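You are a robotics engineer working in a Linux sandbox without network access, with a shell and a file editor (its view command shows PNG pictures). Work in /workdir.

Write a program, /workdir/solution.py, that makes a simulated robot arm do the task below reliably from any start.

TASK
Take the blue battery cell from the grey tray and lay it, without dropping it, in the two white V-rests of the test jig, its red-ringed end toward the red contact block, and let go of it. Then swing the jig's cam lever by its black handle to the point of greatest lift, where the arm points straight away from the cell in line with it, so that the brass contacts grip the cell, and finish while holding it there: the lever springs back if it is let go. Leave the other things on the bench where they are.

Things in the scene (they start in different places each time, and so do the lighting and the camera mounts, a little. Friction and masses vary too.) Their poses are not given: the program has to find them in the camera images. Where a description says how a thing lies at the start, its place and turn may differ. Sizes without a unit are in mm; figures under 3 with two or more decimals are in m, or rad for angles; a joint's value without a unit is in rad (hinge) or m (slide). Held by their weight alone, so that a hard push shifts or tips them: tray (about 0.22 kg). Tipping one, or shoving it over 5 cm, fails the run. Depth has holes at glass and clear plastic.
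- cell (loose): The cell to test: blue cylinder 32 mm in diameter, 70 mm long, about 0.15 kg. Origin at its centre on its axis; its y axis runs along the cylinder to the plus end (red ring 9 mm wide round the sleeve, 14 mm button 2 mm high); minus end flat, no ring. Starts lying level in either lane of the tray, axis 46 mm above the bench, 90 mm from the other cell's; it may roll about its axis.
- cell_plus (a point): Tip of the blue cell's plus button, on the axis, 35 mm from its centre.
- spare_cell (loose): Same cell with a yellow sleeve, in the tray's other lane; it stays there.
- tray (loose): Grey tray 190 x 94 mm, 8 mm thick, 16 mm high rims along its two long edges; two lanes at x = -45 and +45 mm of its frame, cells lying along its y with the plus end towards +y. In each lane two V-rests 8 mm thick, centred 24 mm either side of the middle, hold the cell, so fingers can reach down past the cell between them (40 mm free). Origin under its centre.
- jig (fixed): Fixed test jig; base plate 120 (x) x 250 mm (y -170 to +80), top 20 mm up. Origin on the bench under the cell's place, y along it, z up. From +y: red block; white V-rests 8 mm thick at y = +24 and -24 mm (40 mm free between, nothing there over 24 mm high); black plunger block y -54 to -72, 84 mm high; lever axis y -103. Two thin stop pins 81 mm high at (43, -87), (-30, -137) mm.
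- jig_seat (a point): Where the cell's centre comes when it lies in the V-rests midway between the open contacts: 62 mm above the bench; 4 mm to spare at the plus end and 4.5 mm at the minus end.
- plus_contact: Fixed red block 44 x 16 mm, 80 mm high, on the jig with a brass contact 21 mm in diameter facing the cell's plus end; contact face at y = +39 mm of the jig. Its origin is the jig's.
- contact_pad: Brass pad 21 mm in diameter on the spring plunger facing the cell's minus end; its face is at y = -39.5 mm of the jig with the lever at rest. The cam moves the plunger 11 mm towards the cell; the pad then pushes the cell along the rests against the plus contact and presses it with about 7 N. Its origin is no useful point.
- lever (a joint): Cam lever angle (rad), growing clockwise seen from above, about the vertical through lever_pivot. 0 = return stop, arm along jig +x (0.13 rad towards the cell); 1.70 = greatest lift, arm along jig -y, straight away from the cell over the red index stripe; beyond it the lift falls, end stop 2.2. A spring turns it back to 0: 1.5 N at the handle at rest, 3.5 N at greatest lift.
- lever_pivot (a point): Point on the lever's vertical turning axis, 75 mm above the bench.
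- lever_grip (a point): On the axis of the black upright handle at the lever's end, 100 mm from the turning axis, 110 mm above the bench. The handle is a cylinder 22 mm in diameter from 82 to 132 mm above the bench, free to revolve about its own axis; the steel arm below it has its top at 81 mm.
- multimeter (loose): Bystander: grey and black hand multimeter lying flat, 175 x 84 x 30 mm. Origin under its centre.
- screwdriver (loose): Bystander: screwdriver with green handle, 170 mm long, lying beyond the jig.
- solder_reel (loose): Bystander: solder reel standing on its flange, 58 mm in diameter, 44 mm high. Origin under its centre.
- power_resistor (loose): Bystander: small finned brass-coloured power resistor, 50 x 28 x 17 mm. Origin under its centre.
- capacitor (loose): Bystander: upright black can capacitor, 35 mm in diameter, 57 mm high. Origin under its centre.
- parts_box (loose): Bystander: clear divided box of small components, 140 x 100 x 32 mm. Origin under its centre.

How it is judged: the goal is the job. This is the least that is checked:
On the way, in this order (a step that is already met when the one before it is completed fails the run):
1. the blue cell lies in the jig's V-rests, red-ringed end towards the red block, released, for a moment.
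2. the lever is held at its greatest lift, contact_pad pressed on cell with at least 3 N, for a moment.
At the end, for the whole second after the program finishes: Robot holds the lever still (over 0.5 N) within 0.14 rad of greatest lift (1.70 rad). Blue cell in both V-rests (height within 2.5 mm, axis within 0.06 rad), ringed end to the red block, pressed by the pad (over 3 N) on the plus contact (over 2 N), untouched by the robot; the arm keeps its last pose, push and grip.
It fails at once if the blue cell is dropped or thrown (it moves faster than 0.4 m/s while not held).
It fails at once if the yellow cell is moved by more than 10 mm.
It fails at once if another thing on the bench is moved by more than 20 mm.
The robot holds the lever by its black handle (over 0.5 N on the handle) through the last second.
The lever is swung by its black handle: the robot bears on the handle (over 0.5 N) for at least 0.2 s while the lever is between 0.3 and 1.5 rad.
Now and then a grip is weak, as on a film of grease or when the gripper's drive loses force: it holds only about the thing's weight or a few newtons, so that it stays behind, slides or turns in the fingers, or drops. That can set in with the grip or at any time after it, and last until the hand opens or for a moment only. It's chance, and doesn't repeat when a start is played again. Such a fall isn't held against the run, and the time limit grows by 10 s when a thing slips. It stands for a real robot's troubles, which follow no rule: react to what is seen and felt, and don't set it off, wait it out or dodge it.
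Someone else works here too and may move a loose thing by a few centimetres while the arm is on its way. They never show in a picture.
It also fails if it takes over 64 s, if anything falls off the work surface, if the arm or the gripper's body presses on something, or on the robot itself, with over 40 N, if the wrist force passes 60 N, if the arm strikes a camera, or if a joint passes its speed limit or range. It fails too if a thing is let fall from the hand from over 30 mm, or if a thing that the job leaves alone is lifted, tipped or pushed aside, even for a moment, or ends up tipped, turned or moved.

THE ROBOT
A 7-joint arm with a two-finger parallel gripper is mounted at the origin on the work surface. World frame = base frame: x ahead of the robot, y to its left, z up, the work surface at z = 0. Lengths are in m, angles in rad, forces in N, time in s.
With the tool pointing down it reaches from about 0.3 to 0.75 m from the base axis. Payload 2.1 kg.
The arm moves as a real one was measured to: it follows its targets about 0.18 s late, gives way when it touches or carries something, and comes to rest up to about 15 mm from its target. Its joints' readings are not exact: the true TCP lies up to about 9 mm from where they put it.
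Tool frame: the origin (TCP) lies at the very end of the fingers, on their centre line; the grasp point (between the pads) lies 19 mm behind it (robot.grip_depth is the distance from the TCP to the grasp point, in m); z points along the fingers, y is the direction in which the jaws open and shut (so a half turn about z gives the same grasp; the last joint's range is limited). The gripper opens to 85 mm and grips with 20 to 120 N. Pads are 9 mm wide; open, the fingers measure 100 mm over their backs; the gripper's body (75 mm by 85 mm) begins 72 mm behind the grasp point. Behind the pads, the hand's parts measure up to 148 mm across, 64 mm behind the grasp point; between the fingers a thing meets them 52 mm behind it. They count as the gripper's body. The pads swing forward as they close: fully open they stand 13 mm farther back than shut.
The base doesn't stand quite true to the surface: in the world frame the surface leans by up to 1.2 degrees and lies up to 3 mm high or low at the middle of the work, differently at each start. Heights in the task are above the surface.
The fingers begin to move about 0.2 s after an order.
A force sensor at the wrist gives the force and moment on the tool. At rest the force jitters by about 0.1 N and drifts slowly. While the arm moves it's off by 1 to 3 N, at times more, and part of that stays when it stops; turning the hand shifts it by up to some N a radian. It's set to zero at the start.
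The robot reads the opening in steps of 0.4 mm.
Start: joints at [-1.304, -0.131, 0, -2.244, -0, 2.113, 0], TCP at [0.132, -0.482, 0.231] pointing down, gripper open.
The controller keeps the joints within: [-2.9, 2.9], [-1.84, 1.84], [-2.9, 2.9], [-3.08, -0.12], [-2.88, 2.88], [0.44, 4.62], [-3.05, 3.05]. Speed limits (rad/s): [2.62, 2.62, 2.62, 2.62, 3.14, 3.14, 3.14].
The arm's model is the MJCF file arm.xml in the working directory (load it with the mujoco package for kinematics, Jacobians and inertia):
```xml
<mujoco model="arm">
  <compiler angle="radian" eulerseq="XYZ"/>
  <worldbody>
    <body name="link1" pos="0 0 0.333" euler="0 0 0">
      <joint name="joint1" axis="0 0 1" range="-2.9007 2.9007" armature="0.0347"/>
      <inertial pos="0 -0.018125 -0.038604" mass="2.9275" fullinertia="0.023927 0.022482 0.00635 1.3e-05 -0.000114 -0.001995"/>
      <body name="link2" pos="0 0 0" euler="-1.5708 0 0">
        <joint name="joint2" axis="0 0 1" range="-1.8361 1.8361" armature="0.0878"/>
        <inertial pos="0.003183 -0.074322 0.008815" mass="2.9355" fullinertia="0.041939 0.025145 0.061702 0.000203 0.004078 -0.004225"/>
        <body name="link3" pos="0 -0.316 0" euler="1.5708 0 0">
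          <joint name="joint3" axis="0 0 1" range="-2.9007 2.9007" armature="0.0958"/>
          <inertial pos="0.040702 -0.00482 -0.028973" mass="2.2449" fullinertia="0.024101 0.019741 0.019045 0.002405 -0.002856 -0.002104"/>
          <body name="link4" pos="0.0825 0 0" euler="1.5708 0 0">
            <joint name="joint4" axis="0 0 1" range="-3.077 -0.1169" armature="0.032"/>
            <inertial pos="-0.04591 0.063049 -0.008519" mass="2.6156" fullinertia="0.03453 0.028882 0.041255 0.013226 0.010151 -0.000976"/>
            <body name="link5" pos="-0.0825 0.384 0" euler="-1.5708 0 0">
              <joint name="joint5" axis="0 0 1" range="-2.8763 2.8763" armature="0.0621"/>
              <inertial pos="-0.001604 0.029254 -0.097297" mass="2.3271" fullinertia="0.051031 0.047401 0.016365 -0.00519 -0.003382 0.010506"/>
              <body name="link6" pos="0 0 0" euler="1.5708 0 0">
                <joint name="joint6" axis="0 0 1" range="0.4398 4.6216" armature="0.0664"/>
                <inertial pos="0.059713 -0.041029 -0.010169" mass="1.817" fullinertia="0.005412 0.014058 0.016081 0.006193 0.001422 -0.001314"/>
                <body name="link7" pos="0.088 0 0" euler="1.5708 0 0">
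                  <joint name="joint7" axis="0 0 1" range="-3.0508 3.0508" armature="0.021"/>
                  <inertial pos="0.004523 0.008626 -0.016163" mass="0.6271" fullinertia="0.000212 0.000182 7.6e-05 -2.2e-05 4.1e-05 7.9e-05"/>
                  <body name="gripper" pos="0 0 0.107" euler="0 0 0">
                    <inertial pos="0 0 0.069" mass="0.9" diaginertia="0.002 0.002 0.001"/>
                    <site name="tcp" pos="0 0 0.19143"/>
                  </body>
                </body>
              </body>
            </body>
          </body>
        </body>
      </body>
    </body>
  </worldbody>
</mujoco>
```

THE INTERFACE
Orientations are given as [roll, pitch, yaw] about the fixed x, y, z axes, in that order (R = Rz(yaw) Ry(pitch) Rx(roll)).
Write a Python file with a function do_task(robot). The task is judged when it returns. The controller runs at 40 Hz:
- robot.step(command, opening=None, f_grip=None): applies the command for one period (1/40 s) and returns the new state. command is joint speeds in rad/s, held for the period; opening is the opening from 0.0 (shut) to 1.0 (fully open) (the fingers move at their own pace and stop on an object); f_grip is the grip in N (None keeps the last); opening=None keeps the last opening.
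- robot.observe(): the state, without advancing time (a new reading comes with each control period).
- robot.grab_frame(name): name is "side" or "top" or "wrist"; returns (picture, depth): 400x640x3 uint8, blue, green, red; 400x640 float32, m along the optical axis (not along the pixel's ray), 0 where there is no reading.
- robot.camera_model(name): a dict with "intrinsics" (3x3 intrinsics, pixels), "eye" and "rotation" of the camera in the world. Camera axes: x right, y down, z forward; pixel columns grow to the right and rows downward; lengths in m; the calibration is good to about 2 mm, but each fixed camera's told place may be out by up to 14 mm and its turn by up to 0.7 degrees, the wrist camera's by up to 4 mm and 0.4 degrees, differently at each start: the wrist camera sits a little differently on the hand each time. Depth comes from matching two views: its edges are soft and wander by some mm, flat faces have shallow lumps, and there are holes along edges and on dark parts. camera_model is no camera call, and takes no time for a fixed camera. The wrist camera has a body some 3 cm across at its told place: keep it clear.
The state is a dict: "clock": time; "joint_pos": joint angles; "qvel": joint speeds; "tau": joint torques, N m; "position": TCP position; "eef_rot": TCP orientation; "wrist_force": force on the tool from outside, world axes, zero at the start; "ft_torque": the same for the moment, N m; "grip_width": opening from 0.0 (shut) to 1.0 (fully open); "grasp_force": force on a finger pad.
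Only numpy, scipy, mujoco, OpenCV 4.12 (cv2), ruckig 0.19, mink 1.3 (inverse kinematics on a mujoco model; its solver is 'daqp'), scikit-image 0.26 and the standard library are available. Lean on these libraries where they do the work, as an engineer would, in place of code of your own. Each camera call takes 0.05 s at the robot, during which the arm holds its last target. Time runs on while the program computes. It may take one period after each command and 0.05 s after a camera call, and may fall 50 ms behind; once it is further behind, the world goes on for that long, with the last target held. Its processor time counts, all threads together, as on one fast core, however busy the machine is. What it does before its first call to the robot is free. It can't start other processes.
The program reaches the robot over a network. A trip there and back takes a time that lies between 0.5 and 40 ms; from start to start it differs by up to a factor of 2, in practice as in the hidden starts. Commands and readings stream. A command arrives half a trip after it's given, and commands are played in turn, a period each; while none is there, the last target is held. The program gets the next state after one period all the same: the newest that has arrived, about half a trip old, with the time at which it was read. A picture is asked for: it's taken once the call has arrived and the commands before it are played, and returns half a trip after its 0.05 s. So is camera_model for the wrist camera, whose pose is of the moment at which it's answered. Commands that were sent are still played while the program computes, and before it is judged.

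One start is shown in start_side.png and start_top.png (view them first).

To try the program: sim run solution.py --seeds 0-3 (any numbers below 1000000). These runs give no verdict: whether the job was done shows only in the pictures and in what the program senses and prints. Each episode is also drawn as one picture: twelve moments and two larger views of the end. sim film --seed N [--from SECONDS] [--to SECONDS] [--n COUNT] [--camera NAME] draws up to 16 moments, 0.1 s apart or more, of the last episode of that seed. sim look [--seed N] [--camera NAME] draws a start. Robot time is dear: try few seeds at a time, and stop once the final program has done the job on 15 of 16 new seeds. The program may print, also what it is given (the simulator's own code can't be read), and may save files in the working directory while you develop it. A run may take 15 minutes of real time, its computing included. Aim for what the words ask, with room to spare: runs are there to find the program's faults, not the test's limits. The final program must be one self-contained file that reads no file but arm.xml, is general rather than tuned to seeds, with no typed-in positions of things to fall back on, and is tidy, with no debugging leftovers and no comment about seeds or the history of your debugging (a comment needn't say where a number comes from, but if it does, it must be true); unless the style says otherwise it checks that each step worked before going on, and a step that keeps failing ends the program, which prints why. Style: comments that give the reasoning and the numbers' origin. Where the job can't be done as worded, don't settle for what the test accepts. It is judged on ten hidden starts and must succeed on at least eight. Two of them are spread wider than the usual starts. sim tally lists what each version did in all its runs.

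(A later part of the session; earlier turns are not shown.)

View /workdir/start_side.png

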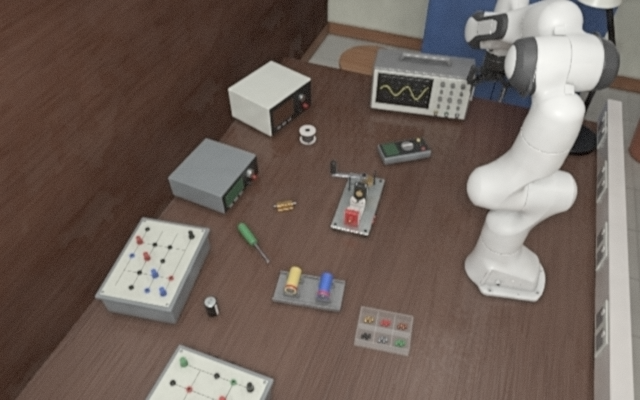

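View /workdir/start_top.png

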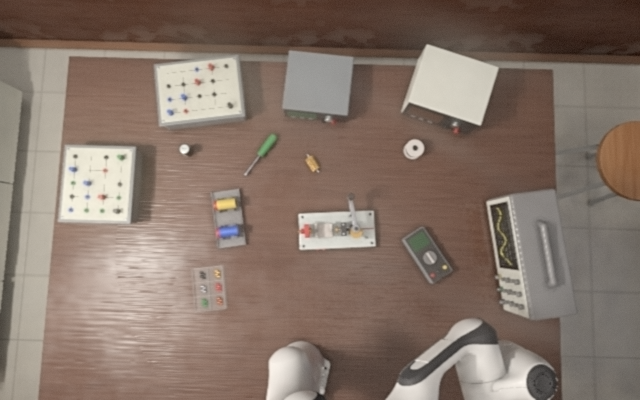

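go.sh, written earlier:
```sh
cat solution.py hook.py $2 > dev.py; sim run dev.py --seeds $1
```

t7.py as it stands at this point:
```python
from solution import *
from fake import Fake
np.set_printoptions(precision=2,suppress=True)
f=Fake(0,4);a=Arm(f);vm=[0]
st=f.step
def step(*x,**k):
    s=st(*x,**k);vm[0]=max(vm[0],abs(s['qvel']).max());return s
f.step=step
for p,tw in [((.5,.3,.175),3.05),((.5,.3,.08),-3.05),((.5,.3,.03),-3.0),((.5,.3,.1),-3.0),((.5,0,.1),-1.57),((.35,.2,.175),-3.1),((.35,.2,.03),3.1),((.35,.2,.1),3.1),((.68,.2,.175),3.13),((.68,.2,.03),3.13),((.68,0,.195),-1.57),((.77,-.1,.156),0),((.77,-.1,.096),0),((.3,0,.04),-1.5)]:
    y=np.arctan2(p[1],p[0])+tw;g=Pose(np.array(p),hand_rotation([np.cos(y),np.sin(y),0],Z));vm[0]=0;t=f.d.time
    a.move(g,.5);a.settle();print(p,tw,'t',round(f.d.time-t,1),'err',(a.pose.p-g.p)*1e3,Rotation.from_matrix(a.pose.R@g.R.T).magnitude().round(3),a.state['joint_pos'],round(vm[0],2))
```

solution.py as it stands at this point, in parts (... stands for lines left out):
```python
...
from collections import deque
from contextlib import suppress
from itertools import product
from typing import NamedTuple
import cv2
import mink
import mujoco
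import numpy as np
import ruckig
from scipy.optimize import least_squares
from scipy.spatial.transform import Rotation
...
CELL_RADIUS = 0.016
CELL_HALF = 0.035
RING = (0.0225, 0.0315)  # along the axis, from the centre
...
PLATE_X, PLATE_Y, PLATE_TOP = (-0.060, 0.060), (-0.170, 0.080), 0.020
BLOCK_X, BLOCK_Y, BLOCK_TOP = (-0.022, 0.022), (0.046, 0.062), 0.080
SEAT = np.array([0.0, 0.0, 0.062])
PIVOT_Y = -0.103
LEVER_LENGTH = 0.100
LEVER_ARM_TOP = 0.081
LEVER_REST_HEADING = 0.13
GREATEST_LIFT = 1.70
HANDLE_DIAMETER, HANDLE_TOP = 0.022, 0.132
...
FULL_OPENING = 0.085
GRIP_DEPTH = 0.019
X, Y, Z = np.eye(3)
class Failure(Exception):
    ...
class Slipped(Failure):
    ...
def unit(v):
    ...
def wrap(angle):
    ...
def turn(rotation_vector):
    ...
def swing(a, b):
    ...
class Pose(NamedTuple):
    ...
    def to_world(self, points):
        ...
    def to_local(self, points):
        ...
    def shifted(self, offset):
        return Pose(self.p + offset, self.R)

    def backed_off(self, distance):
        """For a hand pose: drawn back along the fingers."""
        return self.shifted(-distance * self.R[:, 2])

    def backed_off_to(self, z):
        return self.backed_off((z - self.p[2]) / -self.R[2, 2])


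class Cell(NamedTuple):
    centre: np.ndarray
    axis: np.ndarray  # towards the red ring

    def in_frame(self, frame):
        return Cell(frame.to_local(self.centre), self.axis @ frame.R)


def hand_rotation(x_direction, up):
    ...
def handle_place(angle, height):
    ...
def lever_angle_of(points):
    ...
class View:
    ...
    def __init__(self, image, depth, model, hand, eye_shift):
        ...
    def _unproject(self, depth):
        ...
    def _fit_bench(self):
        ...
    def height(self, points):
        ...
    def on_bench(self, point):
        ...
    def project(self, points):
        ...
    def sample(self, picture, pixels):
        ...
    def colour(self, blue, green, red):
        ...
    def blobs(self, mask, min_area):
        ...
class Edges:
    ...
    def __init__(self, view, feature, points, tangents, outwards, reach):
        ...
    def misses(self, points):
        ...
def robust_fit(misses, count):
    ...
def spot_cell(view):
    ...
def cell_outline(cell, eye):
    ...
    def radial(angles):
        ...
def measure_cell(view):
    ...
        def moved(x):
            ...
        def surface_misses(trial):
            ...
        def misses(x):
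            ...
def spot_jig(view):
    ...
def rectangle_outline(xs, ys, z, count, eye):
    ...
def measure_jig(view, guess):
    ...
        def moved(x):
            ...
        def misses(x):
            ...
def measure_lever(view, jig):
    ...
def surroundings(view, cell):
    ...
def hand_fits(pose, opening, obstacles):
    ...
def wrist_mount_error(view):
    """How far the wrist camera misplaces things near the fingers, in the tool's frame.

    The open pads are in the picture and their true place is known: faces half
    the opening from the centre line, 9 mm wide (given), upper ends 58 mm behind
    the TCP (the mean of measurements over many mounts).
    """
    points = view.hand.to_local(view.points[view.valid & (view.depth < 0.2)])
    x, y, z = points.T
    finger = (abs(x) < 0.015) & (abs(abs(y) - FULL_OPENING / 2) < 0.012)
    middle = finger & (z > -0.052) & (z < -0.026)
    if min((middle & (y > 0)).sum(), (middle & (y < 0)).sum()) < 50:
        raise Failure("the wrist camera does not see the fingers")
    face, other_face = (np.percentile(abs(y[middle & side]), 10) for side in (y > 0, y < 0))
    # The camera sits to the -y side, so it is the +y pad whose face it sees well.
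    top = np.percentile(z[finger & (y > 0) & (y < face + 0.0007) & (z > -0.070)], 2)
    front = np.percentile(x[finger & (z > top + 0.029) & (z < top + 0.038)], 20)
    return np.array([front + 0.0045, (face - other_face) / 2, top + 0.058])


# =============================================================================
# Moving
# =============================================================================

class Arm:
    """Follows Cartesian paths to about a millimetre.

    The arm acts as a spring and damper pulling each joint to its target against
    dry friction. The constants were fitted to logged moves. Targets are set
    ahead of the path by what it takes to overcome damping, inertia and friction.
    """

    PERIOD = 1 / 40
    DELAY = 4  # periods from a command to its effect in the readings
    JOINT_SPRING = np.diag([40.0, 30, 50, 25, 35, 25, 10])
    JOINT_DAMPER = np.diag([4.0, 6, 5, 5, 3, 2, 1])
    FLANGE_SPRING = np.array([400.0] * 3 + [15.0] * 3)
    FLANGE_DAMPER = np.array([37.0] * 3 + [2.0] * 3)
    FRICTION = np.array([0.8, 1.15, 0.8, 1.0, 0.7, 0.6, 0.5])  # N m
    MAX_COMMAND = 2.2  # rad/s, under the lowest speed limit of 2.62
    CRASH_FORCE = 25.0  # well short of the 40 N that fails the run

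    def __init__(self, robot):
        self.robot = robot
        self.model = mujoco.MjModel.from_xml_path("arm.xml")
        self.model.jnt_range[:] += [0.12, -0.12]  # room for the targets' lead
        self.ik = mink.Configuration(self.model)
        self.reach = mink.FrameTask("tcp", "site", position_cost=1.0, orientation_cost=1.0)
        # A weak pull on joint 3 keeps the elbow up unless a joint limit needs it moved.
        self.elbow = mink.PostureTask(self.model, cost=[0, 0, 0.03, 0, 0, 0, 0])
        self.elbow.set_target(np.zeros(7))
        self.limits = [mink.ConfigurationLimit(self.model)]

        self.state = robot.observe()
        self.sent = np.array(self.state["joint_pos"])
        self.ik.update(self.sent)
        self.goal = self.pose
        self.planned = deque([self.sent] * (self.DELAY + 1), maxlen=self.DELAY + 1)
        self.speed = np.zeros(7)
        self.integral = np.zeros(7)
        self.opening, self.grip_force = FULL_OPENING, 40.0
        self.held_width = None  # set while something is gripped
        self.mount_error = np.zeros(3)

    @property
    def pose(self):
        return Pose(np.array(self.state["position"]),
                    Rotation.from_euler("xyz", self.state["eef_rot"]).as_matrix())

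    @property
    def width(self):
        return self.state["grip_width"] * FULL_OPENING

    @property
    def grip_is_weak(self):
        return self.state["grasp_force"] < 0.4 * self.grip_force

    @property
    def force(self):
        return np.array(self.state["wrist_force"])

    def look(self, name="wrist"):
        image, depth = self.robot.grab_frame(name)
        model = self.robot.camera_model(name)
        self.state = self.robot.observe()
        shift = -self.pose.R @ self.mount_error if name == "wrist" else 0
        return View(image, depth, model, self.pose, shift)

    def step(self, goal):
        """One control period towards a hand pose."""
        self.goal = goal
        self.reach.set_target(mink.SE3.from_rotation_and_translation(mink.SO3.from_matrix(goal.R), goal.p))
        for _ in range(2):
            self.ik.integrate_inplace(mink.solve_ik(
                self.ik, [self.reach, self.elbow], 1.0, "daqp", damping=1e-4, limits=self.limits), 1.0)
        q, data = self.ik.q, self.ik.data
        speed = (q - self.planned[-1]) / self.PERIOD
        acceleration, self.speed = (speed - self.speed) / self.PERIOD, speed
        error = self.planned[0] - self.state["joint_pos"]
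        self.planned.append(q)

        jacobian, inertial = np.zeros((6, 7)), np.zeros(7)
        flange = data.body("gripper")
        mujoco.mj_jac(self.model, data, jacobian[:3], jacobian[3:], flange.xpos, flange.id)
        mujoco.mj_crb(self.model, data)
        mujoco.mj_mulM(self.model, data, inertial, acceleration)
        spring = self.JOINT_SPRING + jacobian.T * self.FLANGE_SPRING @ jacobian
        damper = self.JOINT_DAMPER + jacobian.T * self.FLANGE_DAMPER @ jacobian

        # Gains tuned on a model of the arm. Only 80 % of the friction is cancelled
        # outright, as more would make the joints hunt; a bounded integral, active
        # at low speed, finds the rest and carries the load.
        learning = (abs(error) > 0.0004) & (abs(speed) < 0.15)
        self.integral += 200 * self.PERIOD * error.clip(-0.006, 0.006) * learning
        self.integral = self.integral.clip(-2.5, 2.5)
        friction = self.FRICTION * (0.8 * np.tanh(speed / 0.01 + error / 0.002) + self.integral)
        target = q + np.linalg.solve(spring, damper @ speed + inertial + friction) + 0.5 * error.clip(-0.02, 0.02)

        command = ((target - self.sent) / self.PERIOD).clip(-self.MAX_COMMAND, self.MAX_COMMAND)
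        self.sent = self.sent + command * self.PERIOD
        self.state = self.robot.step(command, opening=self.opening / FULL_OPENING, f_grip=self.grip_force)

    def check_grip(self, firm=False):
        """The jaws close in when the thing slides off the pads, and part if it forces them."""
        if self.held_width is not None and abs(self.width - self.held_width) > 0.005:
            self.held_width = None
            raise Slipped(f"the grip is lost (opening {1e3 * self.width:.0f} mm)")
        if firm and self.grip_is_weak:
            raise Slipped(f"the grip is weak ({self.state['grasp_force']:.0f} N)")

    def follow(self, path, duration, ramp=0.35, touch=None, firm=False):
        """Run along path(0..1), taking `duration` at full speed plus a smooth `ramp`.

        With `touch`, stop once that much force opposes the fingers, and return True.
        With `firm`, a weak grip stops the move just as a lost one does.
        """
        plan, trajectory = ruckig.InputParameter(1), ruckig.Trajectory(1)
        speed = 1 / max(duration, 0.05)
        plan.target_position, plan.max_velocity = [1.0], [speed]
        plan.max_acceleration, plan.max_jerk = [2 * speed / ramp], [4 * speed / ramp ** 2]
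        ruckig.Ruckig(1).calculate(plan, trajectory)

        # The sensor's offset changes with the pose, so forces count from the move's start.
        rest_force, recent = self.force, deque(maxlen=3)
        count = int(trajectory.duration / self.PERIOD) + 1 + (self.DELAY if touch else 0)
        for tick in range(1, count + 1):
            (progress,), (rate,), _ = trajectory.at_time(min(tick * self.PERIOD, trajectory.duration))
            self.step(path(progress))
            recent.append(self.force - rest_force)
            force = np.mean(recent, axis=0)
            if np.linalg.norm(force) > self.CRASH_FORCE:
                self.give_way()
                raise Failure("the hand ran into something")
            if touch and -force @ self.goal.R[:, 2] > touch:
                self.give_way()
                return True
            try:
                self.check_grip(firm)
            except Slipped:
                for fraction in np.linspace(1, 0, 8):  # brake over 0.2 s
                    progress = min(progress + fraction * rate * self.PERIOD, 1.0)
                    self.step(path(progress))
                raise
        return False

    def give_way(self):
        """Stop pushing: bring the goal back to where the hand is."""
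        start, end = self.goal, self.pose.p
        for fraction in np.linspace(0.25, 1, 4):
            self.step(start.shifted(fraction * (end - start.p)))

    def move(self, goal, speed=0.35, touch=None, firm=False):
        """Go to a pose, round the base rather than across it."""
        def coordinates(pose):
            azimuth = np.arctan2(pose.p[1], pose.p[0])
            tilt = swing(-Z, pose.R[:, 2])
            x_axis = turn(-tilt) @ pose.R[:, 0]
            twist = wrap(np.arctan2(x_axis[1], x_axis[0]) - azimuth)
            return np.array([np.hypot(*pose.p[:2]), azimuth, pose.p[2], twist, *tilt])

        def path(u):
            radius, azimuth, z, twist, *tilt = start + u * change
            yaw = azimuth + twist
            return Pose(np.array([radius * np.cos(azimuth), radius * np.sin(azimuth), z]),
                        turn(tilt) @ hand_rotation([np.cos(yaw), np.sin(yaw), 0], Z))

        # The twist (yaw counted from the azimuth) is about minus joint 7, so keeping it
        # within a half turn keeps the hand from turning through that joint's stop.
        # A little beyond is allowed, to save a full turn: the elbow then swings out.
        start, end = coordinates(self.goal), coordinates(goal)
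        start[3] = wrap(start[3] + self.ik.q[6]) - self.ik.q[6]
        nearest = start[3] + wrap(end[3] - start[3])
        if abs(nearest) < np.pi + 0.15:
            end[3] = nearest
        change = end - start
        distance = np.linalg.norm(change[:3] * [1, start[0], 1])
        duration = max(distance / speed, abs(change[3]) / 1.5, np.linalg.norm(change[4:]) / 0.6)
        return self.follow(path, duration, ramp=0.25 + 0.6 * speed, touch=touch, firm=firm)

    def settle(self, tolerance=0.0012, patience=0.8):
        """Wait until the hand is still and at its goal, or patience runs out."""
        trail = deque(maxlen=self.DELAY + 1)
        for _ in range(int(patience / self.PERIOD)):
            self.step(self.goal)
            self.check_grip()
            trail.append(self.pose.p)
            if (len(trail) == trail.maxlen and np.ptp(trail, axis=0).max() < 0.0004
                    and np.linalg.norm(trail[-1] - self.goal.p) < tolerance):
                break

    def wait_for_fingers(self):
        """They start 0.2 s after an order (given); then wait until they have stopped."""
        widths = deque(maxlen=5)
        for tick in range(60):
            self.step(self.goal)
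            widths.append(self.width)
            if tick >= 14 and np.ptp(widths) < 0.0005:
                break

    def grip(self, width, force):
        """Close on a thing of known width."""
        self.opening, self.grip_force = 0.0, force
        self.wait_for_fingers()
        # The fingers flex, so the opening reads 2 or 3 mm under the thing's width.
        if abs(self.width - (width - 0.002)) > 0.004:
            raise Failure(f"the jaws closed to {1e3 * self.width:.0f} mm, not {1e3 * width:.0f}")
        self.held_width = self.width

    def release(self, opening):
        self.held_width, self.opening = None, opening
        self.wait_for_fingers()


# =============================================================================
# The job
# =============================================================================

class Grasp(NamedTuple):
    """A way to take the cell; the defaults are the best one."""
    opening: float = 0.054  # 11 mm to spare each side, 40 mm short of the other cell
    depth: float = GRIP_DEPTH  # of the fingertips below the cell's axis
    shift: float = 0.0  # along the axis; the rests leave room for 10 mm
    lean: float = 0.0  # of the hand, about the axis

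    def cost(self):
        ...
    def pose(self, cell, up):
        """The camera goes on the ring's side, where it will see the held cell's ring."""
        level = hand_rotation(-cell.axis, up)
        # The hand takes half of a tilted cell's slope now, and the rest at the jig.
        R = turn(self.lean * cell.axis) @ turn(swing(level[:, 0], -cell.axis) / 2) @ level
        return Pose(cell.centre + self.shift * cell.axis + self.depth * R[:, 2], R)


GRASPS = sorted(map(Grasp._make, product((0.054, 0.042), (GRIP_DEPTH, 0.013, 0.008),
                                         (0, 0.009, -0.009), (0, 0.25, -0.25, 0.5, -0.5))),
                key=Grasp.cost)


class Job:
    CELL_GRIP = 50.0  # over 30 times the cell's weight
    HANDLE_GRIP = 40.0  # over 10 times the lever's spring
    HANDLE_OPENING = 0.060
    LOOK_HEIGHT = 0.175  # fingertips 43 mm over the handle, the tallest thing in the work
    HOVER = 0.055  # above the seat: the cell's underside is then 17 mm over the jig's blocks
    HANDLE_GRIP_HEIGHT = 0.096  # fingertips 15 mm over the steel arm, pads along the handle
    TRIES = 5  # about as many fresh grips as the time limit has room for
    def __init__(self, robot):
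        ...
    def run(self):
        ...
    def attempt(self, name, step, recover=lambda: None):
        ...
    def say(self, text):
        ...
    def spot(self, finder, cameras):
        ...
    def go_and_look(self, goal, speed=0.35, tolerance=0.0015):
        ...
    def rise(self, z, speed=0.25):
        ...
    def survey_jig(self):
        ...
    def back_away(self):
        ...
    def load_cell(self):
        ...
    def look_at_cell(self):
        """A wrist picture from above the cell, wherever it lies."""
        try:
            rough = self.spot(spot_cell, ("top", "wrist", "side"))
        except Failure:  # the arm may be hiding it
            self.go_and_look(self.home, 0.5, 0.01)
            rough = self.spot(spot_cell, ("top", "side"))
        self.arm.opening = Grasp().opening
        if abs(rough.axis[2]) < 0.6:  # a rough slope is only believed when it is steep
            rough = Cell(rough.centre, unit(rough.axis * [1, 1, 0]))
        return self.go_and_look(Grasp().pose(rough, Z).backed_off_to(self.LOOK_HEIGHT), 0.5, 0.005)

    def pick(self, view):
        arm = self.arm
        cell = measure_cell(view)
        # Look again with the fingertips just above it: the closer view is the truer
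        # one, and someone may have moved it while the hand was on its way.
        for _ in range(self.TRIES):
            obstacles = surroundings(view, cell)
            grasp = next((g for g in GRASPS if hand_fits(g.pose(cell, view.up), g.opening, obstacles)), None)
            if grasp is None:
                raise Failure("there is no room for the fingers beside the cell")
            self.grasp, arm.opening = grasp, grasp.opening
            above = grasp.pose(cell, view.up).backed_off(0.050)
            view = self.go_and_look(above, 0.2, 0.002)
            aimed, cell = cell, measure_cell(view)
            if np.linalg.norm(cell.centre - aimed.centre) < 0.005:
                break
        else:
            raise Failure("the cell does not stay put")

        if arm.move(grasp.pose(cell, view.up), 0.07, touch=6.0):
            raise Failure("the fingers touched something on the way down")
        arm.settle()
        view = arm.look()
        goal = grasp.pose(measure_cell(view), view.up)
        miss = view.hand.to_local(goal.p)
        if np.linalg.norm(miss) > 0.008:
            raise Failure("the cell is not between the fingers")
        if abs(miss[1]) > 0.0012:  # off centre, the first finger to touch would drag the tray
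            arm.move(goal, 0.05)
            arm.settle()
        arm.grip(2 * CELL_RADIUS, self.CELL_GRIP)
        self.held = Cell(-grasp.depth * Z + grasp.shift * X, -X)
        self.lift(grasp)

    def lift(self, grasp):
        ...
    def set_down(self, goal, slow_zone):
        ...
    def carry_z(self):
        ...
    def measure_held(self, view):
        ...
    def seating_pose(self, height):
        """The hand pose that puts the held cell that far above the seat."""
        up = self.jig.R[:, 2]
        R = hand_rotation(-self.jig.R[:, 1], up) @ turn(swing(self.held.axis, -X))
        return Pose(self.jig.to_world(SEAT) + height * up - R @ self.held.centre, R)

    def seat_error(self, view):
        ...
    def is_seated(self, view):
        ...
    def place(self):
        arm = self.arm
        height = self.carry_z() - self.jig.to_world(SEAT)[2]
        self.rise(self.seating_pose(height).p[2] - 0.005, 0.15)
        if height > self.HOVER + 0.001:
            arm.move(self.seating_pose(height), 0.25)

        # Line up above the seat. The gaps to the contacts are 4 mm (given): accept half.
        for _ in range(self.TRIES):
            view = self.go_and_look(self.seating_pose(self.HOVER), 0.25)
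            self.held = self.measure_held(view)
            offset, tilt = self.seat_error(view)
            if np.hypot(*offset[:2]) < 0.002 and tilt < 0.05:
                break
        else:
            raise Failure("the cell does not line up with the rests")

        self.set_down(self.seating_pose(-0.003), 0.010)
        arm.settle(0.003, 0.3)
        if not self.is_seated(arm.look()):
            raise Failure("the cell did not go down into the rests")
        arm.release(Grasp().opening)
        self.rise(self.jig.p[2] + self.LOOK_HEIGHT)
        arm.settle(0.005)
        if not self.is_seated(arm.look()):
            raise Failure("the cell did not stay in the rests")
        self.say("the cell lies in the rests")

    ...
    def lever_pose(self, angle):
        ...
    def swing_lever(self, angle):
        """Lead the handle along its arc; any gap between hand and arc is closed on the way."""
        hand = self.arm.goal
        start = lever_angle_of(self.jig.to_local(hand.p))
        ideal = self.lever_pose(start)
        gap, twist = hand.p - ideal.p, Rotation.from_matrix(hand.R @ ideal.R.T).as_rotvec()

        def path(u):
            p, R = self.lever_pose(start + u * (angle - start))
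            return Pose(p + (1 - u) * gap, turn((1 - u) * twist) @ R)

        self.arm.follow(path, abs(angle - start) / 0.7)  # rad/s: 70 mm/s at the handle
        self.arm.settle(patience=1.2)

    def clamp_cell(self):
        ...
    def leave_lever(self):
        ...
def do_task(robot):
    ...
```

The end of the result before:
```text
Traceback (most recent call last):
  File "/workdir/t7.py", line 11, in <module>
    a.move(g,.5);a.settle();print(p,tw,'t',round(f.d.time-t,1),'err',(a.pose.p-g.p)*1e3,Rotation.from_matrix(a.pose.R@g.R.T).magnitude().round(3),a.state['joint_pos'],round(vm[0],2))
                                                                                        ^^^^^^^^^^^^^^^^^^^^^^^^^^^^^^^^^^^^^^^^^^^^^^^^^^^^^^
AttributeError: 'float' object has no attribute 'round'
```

```bash
cd /workdir; sed -i 's/Rotation.from_matrix(a.pose.R@g.R.T).magnitude().round(3)/round(Rotation.from_matrix(a.pose.R@g.R.T).magnitude(),3)/' t7.py; python t7.py
```

```text
(0.5, 0.3, 0.175) 3.05 t 3.4 err [ 1.34  2.96 -4.06] 0.01 [-0.04  0.22  0.61 -2.01 -0.16  2.19 -2.93] 2.07
(0.5, 0.3, 0.08) -3.05 t 1.6 err [-0.97  3.36 -3.17] 0.002 [-0.2   0.45  0.77 -2.07 -0.44  2.35 -2.93] 0.74
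(0.5, 0.3, 0.03) -3.0 t 1.4 err [ 0.49  1.71 -1.28] 0.004 [-0.13  0.53  0.68 -2.07 -0.52  2.44 -2.93] 0.32
(0.5, 0.3, 0.1) -3.0 t 1.5 err [ 0.43  3.53 -3.64] 0.002 [-0.35  0.48  0.94 -2.05 -0.52  2.28 -2.93] 0.78
(0.5, 0, 0.1) -1.57 t 3.9 err [0.05 0.74 0.07] 0.009 [ 0.    0.07  0.   -2.38  0.    2.45  1.56] 2.18
(0.35, 0.2, 0.175) -3.1 t 2.4 err [ 1.39 -3.17  0.68] 0.005 [ 0.08 -0.39  0.43 -2.62  0.21  2.26  2.93] 1.88
(0.35, 0.2, 0.03) 3.1 t 1.7 err [-10.21 -12.05  16.14] 0.007 [-0.55 -0.16  1.12 -2.76  0.33  2.67  2.93] 1.7
(0.35, 0.2, 0.1) 3.1 t 1.5 err [-1.58 -6.47  2.92] 0.004 [-0.23 -0.29  0.77 -2.7   0.33  2.47  2.93] 1.11
(0.68, 0.2, 0.175) 3.13 t 2.0 err [-6.37 15.79 15.88] 0.02 [-2.12 -1.7   1.05 -1.35  1.85  1.09  2.64] 2.87
(0.68, 0.2, 0.03) 3.13 t 1.7 err [0.61 0.32 2.57] 0.003 [-2.   -1.72  1.43 -1.44  1.74  1.45  2.59] 0.85
(0.68, 0, 0.195) -1.57 t 2.4 err [ 1.4  -0.48  2.19] 0.002 [-2.36 -1.72  1.05 -1.47  1.79  1.07  0.98] 1.47
(0.77, -0.1, 0.156) 0 t 2.4 err [-9.    4.24 -0.77] 0.003 [-2.78 -1.71  0.95 -0.99  2.07  1.16 -0.35] 1.36
(0.77, -0.1, 0.096) 0 t 1.5 err [3.04 0.06 3.41] 0.003 [-2.78 -1.72  1.1  -0.92  1.99  1.29 -0.34] 0.47
(0.3, 0, 0.04) -1.5 t 2.4 err [ 27.03  -2.   -15.2 ] 0.021 [ 0.01 -0.15 -0.02 -2.94 -0.02  2.78  1.53] 2.93
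```

```bash
cd /workdir; python - <<'E'
s=open('solution.py').read()
def rep(a,b):
    global s
    assert s.count(a)==1,(s.count(a),a); s=s.replace(a,b)
a=s.index("        # The twist (yaw counted");b=s.index("        distance = np.linalg.norm(change[:3]")
s=s[:a]+'''        start = coordinates(self.goal)
        change = coordinates(goal) - start
'''+s[b:]
a=s.index("        def coordinates(pose):");b=s.index("        def path(u):\n            radius")
s=s[:a]+'''        def coordinates(pose):
            return np.array([np.hypot(*pose.p[:2]), np.arctan2(pose.p[1], pose.p[0]), pose.p[2],
                             pose.twist(), *swing(-Z, pose.R[:, 2])])

'''+s[b:]
rep('''"""Go to a pose, round the base rather than across it."""''','''"""Go to a pose, round the base and never through joint 7's stop."""''')
rep('''    def backed_off_to(self, z):
        return self.backed_off((z - self.p[2]) / -self.R[2, 2])
''','''    def backed_off_to(self, z):
        return self.backed_off((z - self.p[2]) / -self.R[2, 2])

    def twist(self):
        """For a hand pose: its yaw counted from its azimuth, which is about minus joint 7."""
        x_axis = turn(swing(self.R[:, 2], -Z)) @ self.R[:, 0]
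        return wrap(np.arctan2(x_axis[1], x_axis[0]) - np.arctan2(self.p[1], self.p[0]))
''')
rep("position_cost=1.0","position_cost=10.0")
rep('''        # A weak pull on joint 3 keeps the elbow up unless a joint limit needs it moved.
''','''        # Holding joint 3 at zero takes up the seventh freedom and keeps the elbow up.
''')
rep("[0, 0, 0.03, 0, 0, 0, 0]","[0, 0, 3.0, 0, 0, 0, 0]")
rep('''    lean: float = 0.0  # of the hand, about the axis
''','''    lean: float = 0.0  # of the hand, about the axis
    side: float = 1.0  # +1 has the camera at the ring's end, where it sees most; -1 at the other
''')
rep('''        """The camera goes on the ring's side, where it will see the held cell's ring."""
        level = hand_rotation(-cell.axis, up)
''','''        x_axis = -self.side * cell.axis
        level = hand_rotation(x_axis, up)
''')
rep("swing(level[:, 0], -cell.axis)","swing(level[:, 0], x_axis)")
rep('''        return Pose(cell.centre + self.shift * cell.axis + self.depth * R[:, 2], R)
''','''        return Pose(cell.centre + self.shift * cell.axis + self.depth * R[:, 2], R)

    def within(self, max_twist, cell):
        """This grasp, or the same from the other side if joint 7 would have to turn too far."""
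        return self if abs(self.pose(cell, Z).twist()) < max_twist else self._replace(side=-self.side)
''')
a=s.index("GRASPS = sorted");b=s.index("class Job:")
s=s[:a]+'''# Narrower, shallower, shifted and leaning grasps are for a cell that has fallen among things.
GRASPS = sorted((Grasp(*choice) for choice in product(
    (0.054, 0.042), (GRIP_DEPTH, 0.013, 0.008), (0, 0.009, -0.009), (0, 0.25, -0.25, 0.5, -0.5))),
    key=Grasp.cost)


'''+s[b:]
rep('''        return self.go_and_look(Grasp().pose(rough, Z).backed_off_to(self.LOOK_HEIGHT), 0.5, 0.005)
''','''        # Joint 7 stops at 3.05; leave room for the error of the rough heading.
        self.grasp = Grasp().within(2.7, rough)
        return self.go_and_look(self.grasp.pose(rough, Z).backed_off_to(self.LOOK_HEIGHT), 0.5, 0.005)
''')
rep('''            grasp = next((g for g in GRASPS if hand_fits(g.pose(cell, view.up), g.opening, obstacles)), None)
''','''            side = self.grasp.within(2.88, cell).side
            grasp = next((g for g in (g._replace(side=side) for g in GRASPS)
                          if hand_fits(g.pose(cell, view.up), g.opening, obstacles)), None)
''')
rep("Cell(-grasp.depth * Z + grasp.shift * X, -X)","Cell(grasp.side * grasp.shift * X - grasp.depth * Z, -grasp.side * X)")
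rep('''        up = self.jig.R[:, 2]
        R = hand_rotation(-self.jig.R[:, 1], up) @ turn(swing(self.held.axis, -X))
''','''        up, side = self.jig.R[:, 2], self.grasp.side
        R = hand_rotation(-side * self.jig.R[:, 1], up) @ turn(swing(self.held.axis, -side * X))
''')
rep('''        if height > self.HOVER + 0.001:
            arm.move(self.seating_pose(height), 0.25)
''','''        if height > self.HOVER + 0.001 or self.grasp.side < 0:
            # From the lever's side the camera takes in the plate's end only from higher up.
            view = self.go_and_look(self.seating_pose(max(height, self.HOVER + 0.035)), 0.25, 0.003)
            self.seat_error(view)
''')
open('solution.py','w').write(s)
E
sed -i 's/3\.05/2.85/g;s/3\.13/2.88/g;s/3\.1)/2.8)/g;s/3\.0)/2.8)/g' t7.py; python t7.py
cat > f3.py <<'E'
_w=Grasp.within
Grasp.within=lambda s,m,c: s._replace(side=-1.)
E
cat f2.py >> f3.py; bash go.sh 14-15 f3.py
```

```text
(0.5, 0.3, 0.175) 2.85 t 3.3 err [-1.47 -0.52 -1.2 ] 0.004 [ 0.54  0.17 -0.   -2.02 -0.    2.19 -2.85] 1.4
(0.5, 0.3, 0.08) -2.85 t 4.5 err [0.02 0.11 0.41] 0.007 [ 0.54  0.31 -0.   -2.09  0.    2.4   2.84] 1.42
(0.5, 0.3, 0.03) -2.8 t 1.4 err [0.96 0.66 1.  ] 0.004 [ 0.54  0.41 -0.   -2.1   0.    2.51  2.8 ] 0.35
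(0.5, 0.3, 0.1) -2.8 t 1.3 err [-0.25 -0.06 -0.65] 0.001 [ 0.54  0.28 -0.   -2.08  0.    2.36  2.8 ] 0.45
(0.5, 0, 0.1) -1.57 t 1.5 err [-0.17  0.88 -0.22] 0.005 [ 0.    0.07  0.   -2.38  0.    2.45  1.57] 1.45
(0.35, 0.2, 0.175) -2.8 t 1.8 err [ 0.05  0.04 -0.69] 0.002 [ 0.52 -0.35  0.   -2.63  0.    2.27  2.8 ] 1.45
(0.35, 0.2, 0.03) 2.8 t 4.4 err [0.3  0.22 0.6 ] 0.006 [ 0.52  0.01  0.   -2.72  0.    2.73 -2.79] 1.42
(0.35, 0.2, 0.1) 2.8 t 1.2 err [ 0.89  0.54 -0.5 ] 0.002 [ 0.52 -0.19  0.   -2.7   0.    2.51 -2.8 ] 0.7
(0.68, 0.2, 0.175) 2.88 t 1.4 err [-0.94 -0.22  0.11] 0.001 [ 0.29  0.55  0.   -1.45  0.    2.   -2.88] 1.97
(0.68, 0.2, 0.03) 2.88 t 1.4 err [-1.05 -0.24 -0.52] 0.002 [ 0.29  0.74  0.   -1.53  0.    2.27 -2.88] 0.65
(0.68, 0, 0.195) -1.57 t 4.3 err [-0.01  0.88 -0.93] 0.003 [ 0.    0.44  0.   -1.57  0.    2.01  1.57] 1.42
(0.77, -0.1, 0.156) 0 t 1.7 err [0.13 1.1  0.44] 0.007 [-0.13  0.88  0.   -0.95  0.    1.83  0.01] 1.42
(0.77, -0.1, 0.096) 0 t 1.2 err [-0.66  0.87 -0.11] 0.002 [-0.13  0.92  0.   -1.03 -0.    1.95  0.  ] 0.41
(0.3, 0, 0.04) -1.5 t 2.4 err [ 3.18 -0.3   0.43] 0.077 [-0.   -0.24  0.   -2.96  0.    2.64  1.5 ] 2.41
seed 14: ran (36.17 s, 0.57 s of it while the program computed)
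  peaks (forces smoothed over 0.04 s; joint_speed as a share of its limit): {'wrist_N': 5.77, 'joint_speed': 0.49}
  printed:
     12.1 s  seat [-1.215  0.733 88.695] 0.020
     13.2 s  seat [ 0.598  0.414 54.03 ] 0.020
     15.6 s  seat [-0.012  0.192  0.481] 0.010
     17.4 s  seat [ 0.215 -1.545 -0.354] 0.004
     17.4 s  the cell lies in the rests
     26.8 s  holding the lever at 1.69 rad
     34.7 s  seat [-0.013  4.95  -0.123] 0.011
     34.7 s  gave up: the lever's arm is not in view
    key 34622 mount [ 2.102 -0.478 -0.071]
seed 15: ran (44.14 s, 0.65 s of it while the program computed)
  peaks (forces smoothed over 0.04 s; joint_speed as a share of its limit): {'wrist_N': 6.41, 'joint_speed': 0.5}
  printed:
     10.7 s  loading the cell: the grip is weak (17 N)
     20.9 s  seat [-1.531  1.153 89.619] 0.028
     22.0 s  seat [ 0.681 -0.236 55.505] 0.021
     24.6 s  seat [-0.338  0.728  0.396] 0.003
     26.5 s  seat [-0.137 -0.761 -0.223] 0.009
     26.5 s  the cell lies in the rests
     34.8 s  holding the lever at 1.69 rad
     42.7 s  seat [-0.202  4.773 -0.15 ] 0.003
    after unclamping (array([-0.   ,  0.005, -0.   ]), np.float64(0.003425996424814075)) -0.039494360296039144
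    key 37215 mount [-0.07   3.722 -1.502]
seed 14 drawn, picture: /workdir/pics/film_19_14.png
seed 15 drawn, picture: /workdir/pics/film_19_15.png
2 run
```

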